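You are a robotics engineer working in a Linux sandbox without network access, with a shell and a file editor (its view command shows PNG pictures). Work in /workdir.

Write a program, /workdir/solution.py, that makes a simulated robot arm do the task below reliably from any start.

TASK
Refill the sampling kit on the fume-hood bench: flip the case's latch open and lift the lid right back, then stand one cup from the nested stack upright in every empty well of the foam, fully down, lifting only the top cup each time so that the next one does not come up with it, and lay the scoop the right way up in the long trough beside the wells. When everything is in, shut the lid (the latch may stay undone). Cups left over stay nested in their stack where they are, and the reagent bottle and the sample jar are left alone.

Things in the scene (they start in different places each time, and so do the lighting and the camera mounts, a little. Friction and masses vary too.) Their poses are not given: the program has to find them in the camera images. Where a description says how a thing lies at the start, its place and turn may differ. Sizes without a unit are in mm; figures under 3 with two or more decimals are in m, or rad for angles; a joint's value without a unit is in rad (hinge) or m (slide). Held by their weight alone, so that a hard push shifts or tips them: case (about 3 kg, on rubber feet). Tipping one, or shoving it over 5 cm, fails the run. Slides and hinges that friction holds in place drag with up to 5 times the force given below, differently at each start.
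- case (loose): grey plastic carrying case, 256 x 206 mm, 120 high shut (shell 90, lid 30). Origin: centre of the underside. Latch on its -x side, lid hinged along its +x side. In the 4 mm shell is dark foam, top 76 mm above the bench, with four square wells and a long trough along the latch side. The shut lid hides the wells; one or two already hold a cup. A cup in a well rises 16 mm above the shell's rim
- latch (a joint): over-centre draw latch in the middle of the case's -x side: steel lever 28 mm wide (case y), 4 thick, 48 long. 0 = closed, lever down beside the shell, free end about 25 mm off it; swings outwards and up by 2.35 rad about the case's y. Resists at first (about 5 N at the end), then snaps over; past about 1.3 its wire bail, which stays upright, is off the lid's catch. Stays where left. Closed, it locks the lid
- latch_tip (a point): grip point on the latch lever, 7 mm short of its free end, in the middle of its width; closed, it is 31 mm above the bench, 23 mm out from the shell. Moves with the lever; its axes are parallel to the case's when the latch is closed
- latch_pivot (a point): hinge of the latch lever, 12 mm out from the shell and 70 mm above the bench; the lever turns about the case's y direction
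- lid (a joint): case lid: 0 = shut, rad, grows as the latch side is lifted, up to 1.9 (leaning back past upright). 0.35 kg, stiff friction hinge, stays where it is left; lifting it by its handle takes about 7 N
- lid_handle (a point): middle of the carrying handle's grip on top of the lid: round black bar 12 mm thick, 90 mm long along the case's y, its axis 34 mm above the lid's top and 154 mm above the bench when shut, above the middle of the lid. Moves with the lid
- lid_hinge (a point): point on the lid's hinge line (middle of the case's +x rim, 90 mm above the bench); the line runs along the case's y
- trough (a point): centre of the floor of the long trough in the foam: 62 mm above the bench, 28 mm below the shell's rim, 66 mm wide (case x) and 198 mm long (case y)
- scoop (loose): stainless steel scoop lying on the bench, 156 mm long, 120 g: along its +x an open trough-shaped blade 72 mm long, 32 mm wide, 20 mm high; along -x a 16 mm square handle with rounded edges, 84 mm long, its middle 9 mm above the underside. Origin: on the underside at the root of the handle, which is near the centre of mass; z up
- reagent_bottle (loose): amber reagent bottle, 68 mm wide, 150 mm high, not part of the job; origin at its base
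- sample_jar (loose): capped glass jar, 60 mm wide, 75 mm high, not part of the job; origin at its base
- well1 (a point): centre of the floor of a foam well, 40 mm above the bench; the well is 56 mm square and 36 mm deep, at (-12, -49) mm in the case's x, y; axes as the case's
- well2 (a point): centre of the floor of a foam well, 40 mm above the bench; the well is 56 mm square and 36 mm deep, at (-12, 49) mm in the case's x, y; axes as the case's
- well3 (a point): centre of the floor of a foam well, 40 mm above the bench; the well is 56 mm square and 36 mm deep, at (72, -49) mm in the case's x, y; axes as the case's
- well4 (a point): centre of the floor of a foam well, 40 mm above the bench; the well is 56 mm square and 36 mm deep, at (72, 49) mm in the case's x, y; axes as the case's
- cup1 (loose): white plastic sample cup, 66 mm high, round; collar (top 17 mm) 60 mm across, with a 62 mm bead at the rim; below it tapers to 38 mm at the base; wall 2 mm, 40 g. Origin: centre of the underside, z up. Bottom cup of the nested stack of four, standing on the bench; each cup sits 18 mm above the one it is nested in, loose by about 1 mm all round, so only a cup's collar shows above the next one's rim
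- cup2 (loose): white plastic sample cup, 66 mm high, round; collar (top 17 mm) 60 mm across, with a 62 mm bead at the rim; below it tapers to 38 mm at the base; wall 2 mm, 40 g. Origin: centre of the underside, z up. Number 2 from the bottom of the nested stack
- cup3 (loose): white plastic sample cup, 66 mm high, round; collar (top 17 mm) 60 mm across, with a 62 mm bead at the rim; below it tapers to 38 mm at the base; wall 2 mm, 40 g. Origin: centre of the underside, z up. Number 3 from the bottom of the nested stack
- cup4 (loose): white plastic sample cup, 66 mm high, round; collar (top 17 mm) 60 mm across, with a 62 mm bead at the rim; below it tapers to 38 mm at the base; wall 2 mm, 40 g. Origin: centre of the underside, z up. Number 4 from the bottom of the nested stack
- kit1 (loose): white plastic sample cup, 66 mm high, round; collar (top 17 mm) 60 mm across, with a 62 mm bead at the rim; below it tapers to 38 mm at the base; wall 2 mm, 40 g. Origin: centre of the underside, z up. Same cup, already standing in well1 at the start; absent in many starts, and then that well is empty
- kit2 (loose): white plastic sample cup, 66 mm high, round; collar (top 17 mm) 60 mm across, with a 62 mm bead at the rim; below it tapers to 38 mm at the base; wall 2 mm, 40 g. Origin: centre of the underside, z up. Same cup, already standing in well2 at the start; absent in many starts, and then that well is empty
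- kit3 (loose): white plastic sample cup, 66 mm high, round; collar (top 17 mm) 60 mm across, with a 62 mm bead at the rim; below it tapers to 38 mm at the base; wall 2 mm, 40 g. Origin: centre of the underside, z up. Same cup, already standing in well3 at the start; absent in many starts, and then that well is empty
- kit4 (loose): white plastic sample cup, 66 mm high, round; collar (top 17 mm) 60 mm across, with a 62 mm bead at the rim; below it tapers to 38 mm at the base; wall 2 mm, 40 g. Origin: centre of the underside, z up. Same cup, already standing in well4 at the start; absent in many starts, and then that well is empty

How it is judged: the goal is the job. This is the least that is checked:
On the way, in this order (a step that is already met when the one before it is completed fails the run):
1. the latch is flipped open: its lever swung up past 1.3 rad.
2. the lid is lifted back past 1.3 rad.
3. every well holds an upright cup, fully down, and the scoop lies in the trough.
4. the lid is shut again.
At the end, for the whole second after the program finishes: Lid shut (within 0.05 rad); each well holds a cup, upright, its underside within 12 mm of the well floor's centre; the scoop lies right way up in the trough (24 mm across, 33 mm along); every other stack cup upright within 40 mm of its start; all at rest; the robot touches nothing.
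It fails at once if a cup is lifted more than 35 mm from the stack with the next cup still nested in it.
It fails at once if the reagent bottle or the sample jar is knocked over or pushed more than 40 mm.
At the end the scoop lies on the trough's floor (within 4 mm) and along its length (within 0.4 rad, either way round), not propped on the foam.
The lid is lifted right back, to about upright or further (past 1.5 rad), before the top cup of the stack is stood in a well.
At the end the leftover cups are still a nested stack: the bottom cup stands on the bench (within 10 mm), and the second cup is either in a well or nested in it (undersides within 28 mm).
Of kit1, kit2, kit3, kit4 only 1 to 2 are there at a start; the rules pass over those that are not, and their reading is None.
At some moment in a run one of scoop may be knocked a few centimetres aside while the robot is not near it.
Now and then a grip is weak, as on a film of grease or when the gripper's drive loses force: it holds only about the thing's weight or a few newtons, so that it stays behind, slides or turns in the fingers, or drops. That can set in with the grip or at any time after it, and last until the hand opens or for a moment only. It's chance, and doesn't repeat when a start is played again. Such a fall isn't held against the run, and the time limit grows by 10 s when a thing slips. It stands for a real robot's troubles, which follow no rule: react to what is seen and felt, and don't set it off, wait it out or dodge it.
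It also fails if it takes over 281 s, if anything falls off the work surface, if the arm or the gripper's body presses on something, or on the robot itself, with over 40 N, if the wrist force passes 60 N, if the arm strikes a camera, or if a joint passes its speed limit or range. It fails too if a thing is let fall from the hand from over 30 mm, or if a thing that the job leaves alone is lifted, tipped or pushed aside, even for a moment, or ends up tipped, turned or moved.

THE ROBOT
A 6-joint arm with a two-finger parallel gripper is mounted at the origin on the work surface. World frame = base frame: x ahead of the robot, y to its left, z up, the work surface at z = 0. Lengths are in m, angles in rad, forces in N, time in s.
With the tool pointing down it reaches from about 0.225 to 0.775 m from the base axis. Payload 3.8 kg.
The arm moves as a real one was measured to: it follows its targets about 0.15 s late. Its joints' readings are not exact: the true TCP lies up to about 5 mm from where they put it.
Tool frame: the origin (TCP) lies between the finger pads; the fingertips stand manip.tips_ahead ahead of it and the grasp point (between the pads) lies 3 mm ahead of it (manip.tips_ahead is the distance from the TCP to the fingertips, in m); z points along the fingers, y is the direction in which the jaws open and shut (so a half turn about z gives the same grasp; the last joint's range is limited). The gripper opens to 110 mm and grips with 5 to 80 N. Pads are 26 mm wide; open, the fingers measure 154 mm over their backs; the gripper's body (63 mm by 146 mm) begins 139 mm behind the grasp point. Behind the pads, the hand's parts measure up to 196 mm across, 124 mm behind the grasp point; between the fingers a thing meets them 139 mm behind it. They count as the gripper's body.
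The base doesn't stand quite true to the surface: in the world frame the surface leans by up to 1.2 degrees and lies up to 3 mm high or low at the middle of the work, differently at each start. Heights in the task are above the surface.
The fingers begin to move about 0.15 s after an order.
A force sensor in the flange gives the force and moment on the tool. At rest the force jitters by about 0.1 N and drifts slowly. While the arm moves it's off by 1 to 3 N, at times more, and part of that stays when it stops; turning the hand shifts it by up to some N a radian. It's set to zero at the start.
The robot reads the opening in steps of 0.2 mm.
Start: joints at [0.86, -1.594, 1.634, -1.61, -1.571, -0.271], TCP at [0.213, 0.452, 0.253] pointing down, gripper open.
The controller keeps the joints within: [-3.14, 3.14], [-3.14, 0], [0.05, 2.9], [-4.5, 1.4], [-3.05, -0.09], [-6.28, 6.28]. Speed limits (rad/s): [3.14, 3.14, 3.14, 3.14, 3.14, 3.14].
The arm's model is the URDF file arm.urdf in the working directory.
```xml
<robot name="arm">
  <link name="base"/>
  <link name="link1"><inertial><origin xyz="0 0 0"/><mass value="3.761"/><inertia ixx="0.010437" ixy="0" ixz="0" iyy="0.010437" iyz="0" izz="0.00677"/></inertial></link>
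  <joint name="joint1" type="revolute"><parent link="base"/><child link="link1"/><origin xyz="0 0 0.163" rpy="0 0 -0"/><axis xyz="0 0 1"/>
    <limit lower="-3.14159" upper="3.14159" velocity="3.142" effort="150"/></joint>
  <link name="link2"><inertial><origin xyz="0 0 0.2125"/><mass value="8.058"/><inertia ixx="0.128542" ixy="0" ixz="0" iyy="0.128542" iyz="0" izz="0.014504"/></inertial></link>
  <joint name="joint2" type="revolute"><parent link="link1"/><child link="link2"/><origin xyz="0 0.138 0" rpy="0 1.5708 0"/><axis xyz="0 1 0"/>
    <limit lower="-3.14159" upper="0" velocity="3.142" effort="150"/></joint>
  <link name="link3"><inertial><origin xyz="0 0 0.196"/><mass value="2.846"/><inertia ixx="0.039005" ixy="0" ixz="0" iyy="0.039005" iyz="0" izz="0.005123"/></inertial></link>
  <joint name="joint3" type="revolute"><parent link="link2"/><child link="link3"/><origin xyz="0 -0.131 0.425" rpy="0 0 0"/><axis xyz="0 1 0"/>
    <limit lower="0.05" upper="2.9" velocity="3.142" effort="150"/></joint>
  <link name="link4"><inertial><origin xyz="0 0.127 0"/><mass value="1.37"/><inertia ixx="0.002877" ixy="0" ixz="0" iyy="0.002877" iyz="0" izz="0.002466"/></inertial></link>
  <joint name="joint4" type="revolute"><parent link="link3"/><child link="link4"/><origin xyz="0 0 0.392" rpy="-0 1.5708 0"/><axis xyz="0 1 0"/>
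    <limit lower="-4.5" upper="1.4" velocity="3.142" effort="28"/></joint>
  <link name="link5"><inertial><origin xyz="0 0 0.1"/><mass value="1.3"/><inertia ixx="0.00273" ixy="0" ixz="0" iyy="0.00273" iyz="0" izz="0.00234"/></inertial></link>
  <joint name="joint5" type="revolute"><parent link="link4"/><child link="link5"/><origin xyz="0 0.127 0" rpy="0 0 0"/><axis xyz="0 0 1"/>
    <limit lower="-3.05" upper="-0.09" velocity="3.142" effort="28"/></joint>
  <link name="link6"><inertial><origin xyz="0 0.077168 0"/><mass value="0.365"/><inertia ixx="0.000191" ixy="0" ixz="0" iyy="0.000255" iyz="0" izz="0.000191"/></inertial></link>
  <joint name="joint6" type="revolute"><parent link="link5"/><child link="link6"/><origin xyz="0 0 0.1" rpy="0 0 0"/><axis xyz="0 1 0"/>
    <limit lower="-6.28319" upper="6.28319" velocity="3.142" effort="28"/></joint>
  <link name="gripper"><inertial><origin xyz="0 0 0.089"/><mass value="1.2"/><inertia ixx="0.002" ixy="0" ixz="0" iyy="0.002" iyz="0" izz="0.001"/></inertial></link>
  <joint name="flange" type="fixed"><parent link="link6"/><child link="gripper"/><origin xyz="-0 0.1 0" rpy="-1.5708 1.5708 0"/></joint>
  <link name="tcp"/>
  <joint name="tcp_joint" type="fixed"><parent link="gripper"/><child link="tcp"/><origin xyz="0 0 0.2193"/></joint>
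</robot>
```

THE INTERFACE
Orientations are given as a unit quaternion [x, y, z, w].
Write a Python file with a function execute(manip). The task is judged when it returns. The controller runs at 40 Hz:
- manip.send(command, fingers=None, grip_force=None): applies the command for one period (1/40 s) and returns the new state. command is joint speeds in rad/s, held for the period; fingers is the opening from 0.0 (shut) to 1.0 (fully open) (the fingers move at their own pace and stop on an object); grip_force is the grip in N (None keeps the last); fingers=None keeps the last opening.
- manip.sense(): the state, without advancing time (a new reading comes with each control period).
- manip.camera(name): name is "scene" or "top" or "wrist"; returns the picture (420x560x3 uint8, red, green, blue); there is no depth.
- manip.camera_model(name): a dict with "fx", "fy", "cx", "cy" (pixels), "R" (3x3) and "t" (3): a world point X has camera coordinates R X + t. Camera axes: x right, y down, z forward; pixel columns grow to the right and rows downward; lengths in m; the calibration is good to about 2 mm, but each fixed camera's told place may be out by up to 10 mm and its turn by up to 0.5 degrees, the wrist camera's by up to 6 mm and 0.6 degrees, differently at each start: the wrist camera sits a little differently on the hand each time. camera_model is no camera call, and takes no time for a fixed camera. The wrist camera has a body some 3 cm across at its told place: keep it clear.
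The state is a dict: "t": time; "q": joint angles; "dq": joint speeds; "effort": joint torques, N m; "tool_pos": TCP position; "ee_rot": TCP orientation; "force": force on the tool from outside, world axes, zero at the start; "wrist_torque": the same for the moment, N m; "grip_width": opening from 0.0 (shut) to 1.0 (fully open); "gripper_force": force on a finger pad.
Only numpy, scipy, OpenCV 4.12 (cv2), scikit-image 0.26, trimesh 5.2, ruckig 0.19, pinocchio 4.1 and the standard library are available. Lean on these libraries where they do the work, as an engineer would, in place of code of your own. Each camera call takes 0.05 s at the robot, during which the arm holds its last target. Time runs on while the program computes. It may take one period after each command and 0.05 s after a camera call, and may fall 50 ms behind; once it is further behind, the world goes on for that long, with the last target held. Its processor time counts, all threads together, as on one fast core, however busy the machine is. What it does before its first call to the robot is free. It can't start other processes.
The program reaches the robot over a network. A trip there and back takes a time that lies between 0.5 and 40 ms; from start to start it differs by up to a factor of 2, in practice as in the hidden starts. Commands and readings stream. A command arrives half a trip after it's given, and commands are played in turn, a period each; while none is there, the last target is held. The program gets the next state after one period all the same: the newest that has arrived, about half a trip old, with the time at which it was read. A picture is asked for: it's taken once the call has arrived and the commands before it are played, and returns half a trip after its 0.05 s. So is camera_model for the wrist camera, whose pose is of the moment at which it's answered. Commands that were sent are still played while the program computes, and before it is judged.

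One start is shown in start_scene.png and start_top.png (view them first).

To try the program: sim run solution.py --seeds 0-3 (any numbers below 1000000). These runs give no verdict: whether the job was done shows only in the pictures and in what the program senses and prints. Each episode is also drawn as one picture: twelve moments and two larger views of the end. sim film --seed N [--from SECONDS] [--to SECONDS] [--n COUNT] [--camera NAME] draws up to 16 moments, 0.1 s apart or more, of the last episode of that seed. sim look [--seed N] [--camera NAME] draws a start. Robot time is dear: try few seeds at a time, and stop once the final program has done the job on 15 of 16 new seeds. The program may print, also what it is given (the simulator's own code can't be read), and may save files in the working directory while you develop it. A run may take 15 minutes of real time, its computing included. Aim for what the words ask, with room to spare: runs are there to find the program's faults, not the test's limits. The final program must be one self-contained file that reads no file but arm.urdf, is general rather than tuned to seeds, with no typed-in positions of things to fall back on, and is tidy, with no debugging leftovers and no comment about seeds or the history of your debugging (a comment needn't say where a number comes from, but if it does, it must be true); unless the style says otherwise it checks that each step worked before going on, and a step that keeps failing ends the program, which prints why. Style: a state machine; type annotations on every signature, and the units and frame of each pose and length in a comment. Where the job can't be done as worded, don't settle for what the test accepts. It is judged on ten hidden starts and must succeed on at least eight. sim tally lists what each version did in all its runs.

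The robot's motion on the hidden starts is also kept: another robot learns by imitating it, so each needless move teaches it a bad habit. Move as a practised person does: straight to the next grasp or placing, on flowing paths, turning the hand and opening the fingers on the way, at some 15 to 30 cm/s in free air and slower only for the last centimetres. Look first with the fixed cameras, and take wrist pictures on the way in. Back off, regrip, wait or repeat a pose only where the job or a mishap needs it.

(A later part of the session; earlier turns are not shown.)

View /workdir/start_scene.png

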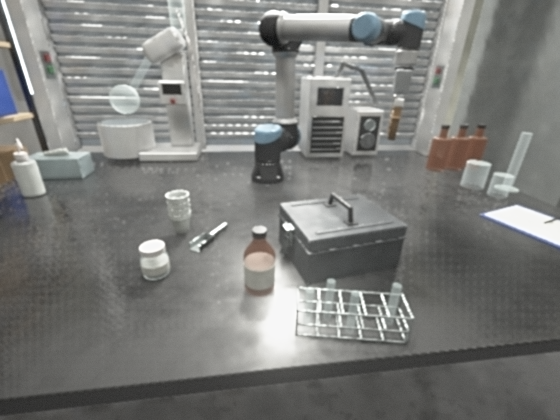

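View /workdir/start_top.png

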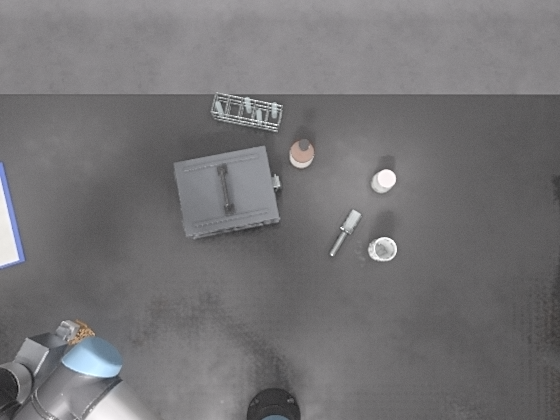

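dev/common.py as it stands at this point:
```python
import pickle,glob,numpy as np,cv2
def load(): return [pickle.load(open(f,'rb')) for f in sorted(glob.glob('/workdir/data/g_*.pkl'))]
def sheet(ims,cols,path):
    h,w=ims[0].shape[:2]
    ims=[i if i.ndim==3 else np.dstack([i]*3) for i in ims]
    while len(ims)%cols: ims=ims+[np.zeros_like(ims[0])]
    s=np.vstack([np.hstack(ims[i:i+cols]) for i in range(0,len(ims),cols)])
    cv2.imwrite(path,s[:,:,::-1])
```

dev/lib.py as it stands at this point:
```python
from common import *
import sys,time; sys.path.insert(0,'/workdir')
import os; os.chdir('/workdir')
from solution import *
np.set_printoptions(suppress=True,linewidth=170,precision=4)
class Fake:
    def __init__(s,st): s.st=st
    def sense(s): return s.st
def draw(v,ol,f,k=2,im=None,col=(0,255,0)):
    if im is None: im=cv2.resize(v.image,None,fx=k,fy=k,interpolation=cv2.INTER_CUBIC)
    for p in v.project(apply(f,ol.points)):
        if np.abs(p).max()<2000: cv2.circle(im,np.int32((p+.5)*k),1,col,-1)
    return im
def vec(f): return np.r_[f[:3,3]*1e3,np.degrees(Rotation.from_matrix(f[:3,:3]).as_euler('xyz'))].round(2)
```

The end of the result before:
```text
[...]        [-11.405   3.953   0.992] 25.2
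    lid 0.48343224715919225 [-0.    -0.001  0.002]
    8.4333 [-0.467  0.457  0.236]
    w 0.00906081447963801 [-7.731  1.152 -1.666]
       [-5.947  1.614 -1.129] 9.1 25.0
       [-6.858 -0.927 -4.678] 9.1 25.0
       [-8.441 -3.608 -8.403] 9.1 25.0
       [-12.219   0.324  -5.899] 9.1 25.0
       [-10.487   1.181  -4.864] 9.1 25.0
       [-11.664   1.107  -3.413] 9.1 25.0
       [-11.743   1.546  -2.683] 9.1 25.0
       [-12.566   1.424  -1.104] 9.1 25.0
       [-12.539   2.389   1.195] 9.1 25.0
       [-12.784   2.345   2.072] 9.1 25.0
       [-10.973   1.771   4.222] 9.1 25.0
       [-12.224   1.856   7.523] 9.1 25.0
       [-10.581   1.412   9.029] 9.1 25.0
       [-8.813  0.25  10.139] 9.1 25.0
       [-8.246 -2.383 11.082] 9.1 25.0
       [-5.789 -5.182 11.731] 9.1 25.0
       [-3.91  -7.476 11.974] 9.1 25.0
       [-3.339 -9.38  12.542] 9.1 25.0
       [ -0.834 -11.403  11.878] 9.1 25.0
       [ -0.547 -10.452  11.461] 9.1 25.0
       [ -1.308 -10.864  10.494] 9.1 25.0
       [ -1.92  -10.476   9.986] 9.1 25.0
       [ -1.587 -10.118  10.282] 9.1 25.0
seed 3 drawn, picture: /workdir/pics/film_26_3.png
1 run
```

```bash
cd /workdir/dev; python3 -c "
from common import *
r=pickle.load(open('../data/ex2_1141.pkl','rb'))
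sheet([p['im'] for p in r['pics'][3:]],4,'../pics/a.png')"
```

View /workdir/pics/a.png

View /workdir/pics/film_26_3.png

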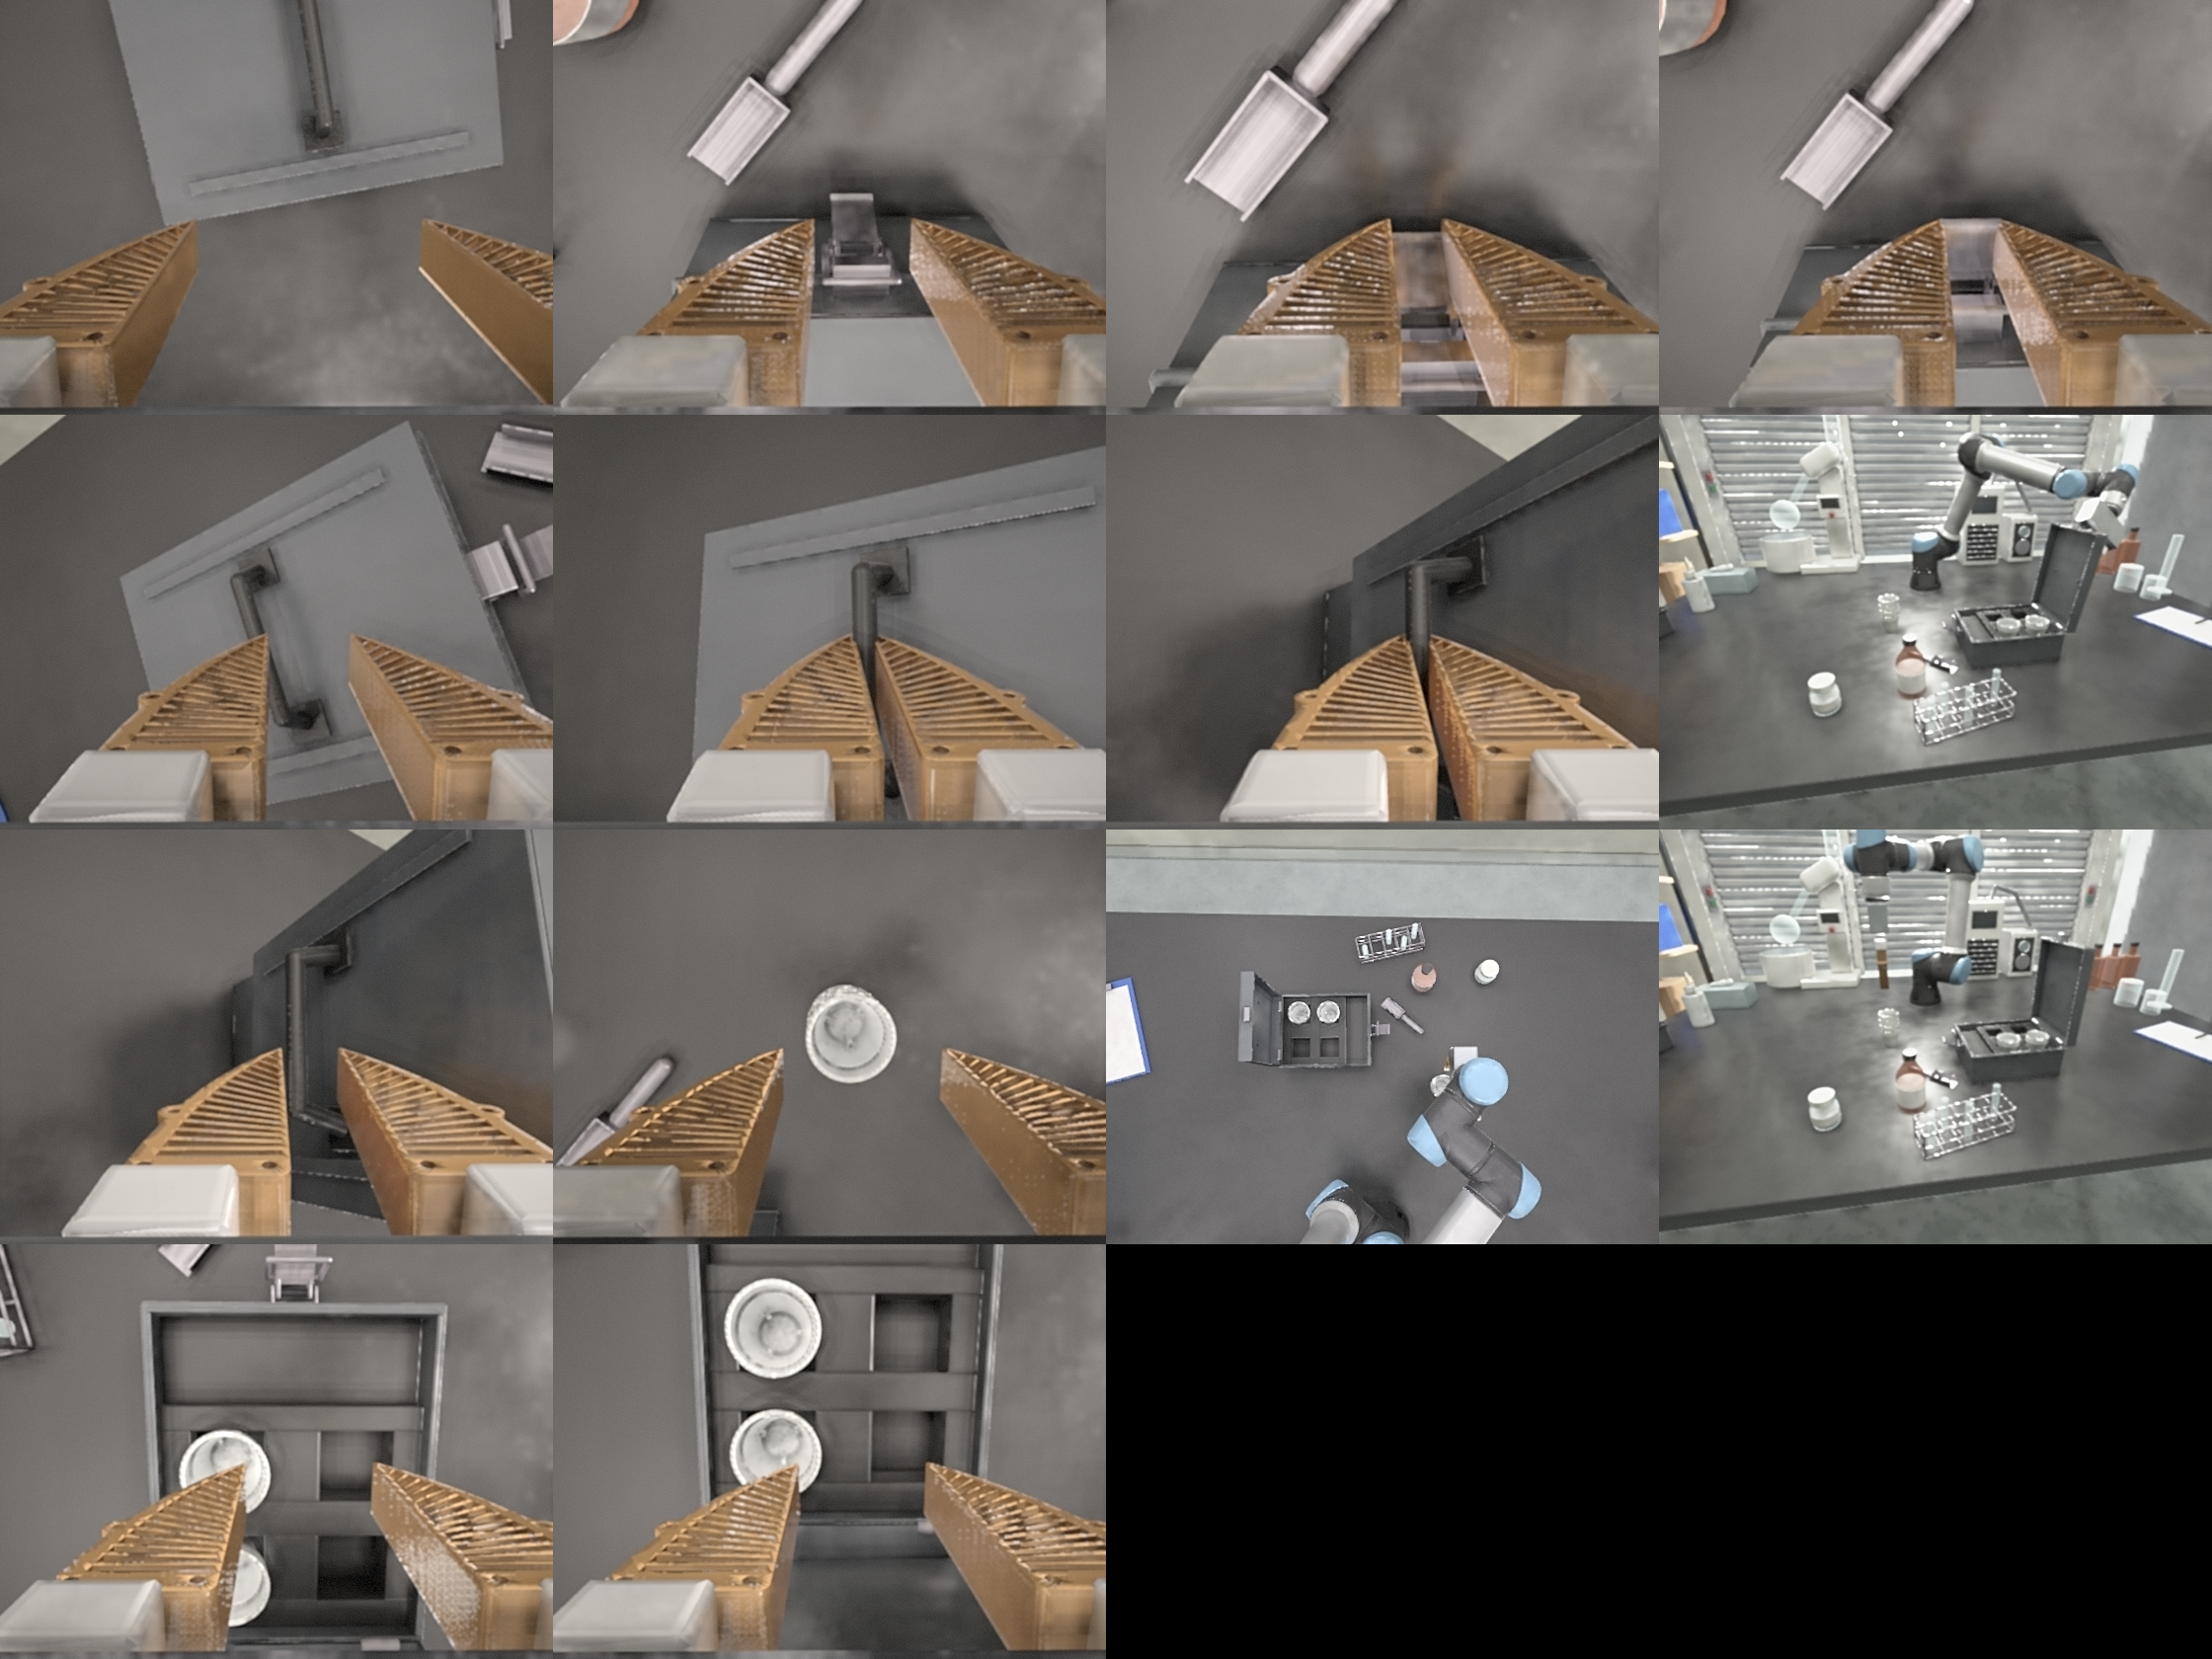

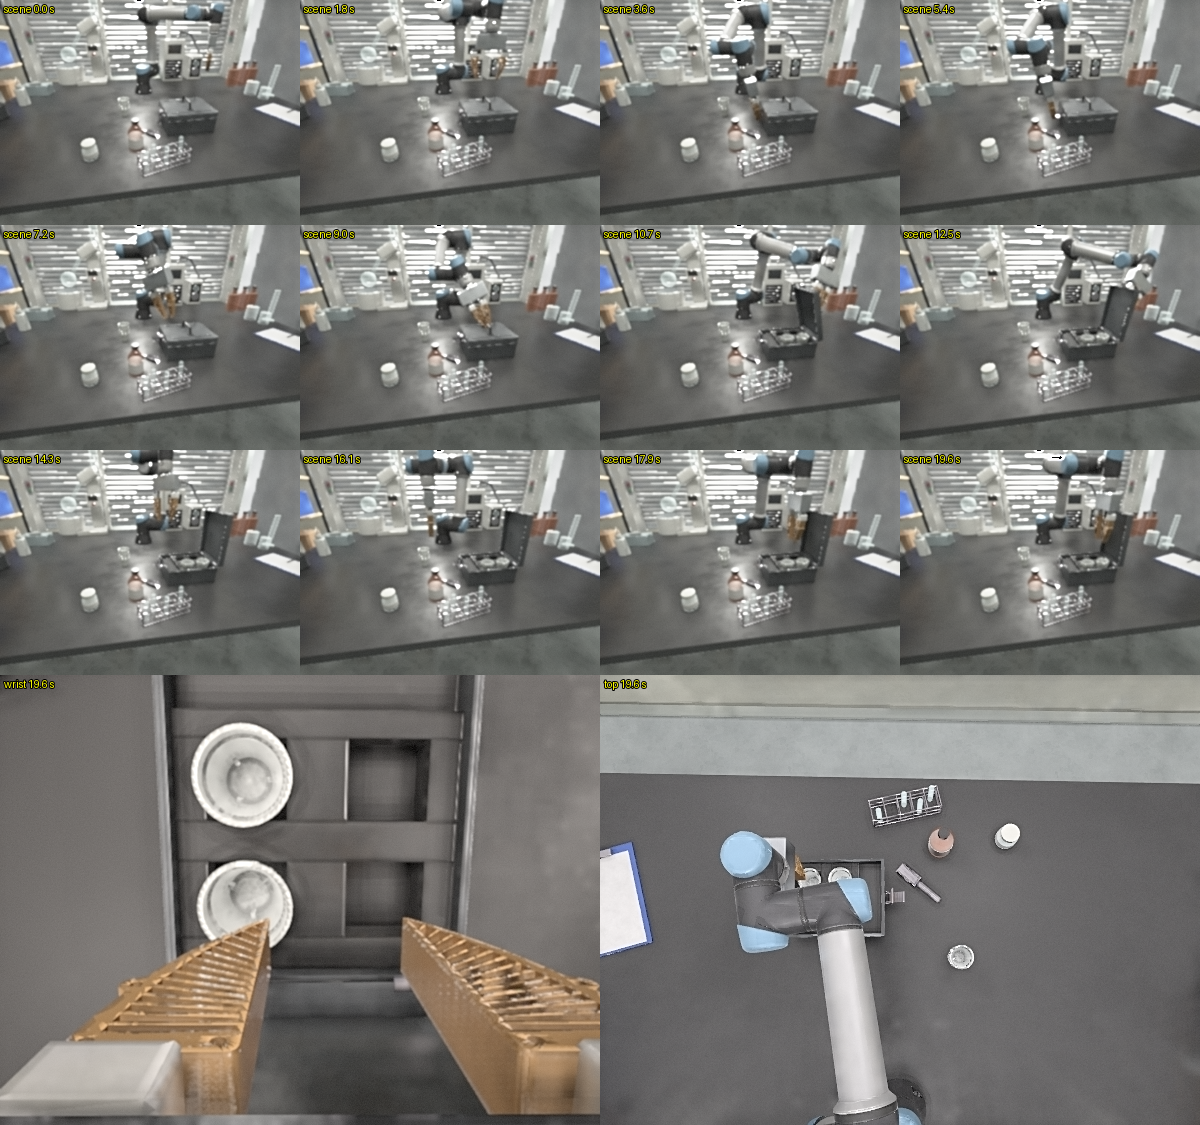

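```bash
cd /workdir/dev; cat >> lib.py <<'E'
class Replay:
    """Eyes over a recording."""
    def __init__(s,name):
        r=s.r=pickle.load(open('/workdir/data/%s.pkl'%name,'rb')); s.P=r['pics']; s.tips_ahead=.022
        s.i=0; s.after=True; s.arm=Arm(s); s.after=False; s.eyes=Eyes(s,s.arm)
    def sense(s): return s.P[s.i]['b' if s.after else 'a']
    def camera(s,n): s.after=True; return s.P[s.i]['im']
    def camera_model(s,n): return s.r['models'][n][0]
    def view(s,i):
        s.i=i; s.after=False; n=s.P[i]['name']
        return s.eyes.wrist() if n=='wrist' else s.eyes.fixed(n)
E
cat > t7.py <<'E'
from lib import *
R=Replay('ex2_1141'); top=R.view(1); c0=search_case(top)
v=R.view(3); c,q=fit_outline(v,v.log_grey(),LID_OUTLINE,c0,[.01,.01,.005,.01,.01,.03],.025,.06); print(vec(c))
wells=[rectangle((w[0],w[1],FOAM_TOP),(.028,.028),0,.004) for w in WELLS[[1,3]]]
ol=wells[0]+wells[1]+rectangle((0,0,.09),(.124,.099),-1)
for w in WELLS[[0,2]]: ol=ol+circle(.031,0,1).moved(shift(w[0],w[1],.106))
o=[]
for i in(15,16):
    v=R.view(i); f,q=fit_outline(v,v.log_grey(),ol,c,[.004,.004,.003,.005,.005,.02],.01,.1); print(vec(f),q)
    if i==15:
      for z in(.09,.076):
        im=v.rectify(v.image,f@shift(z=z),1/3000,450).copy()
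        for x in (-128,-124,-118,-52,-40,16): cv2.line(im,(450+x*3,380),(450+x*3,420),(0,255,0),1); cv2.line(im,(450+x*3,560),(450+x*3,580),(0,255,0),1)
        for y in (-103,-99,99,103,21,77): cv2.line(im,(180,450+y*3),(220,450+y*3),(0,255,0),1); cv2.line(im,(400,450+y*3),(420,450+y*3),(0,255,0),1)
        o.append(np.uint8(np.clip(im*1.5,0,255)))
sheet(o,2,'pics/a.png')
E
python3 t7.py
```

View /workdir/pics/a.png

```text
[566.4  180.4    0.74  -0.28   0.09  92.67]
[569.38 182.8    1.2   -0.23   0.09  92.57] 0.2860169491525424
[570.49 183.64   1.19  -0.29   0.02  92.58] 0.40407351474754005
```

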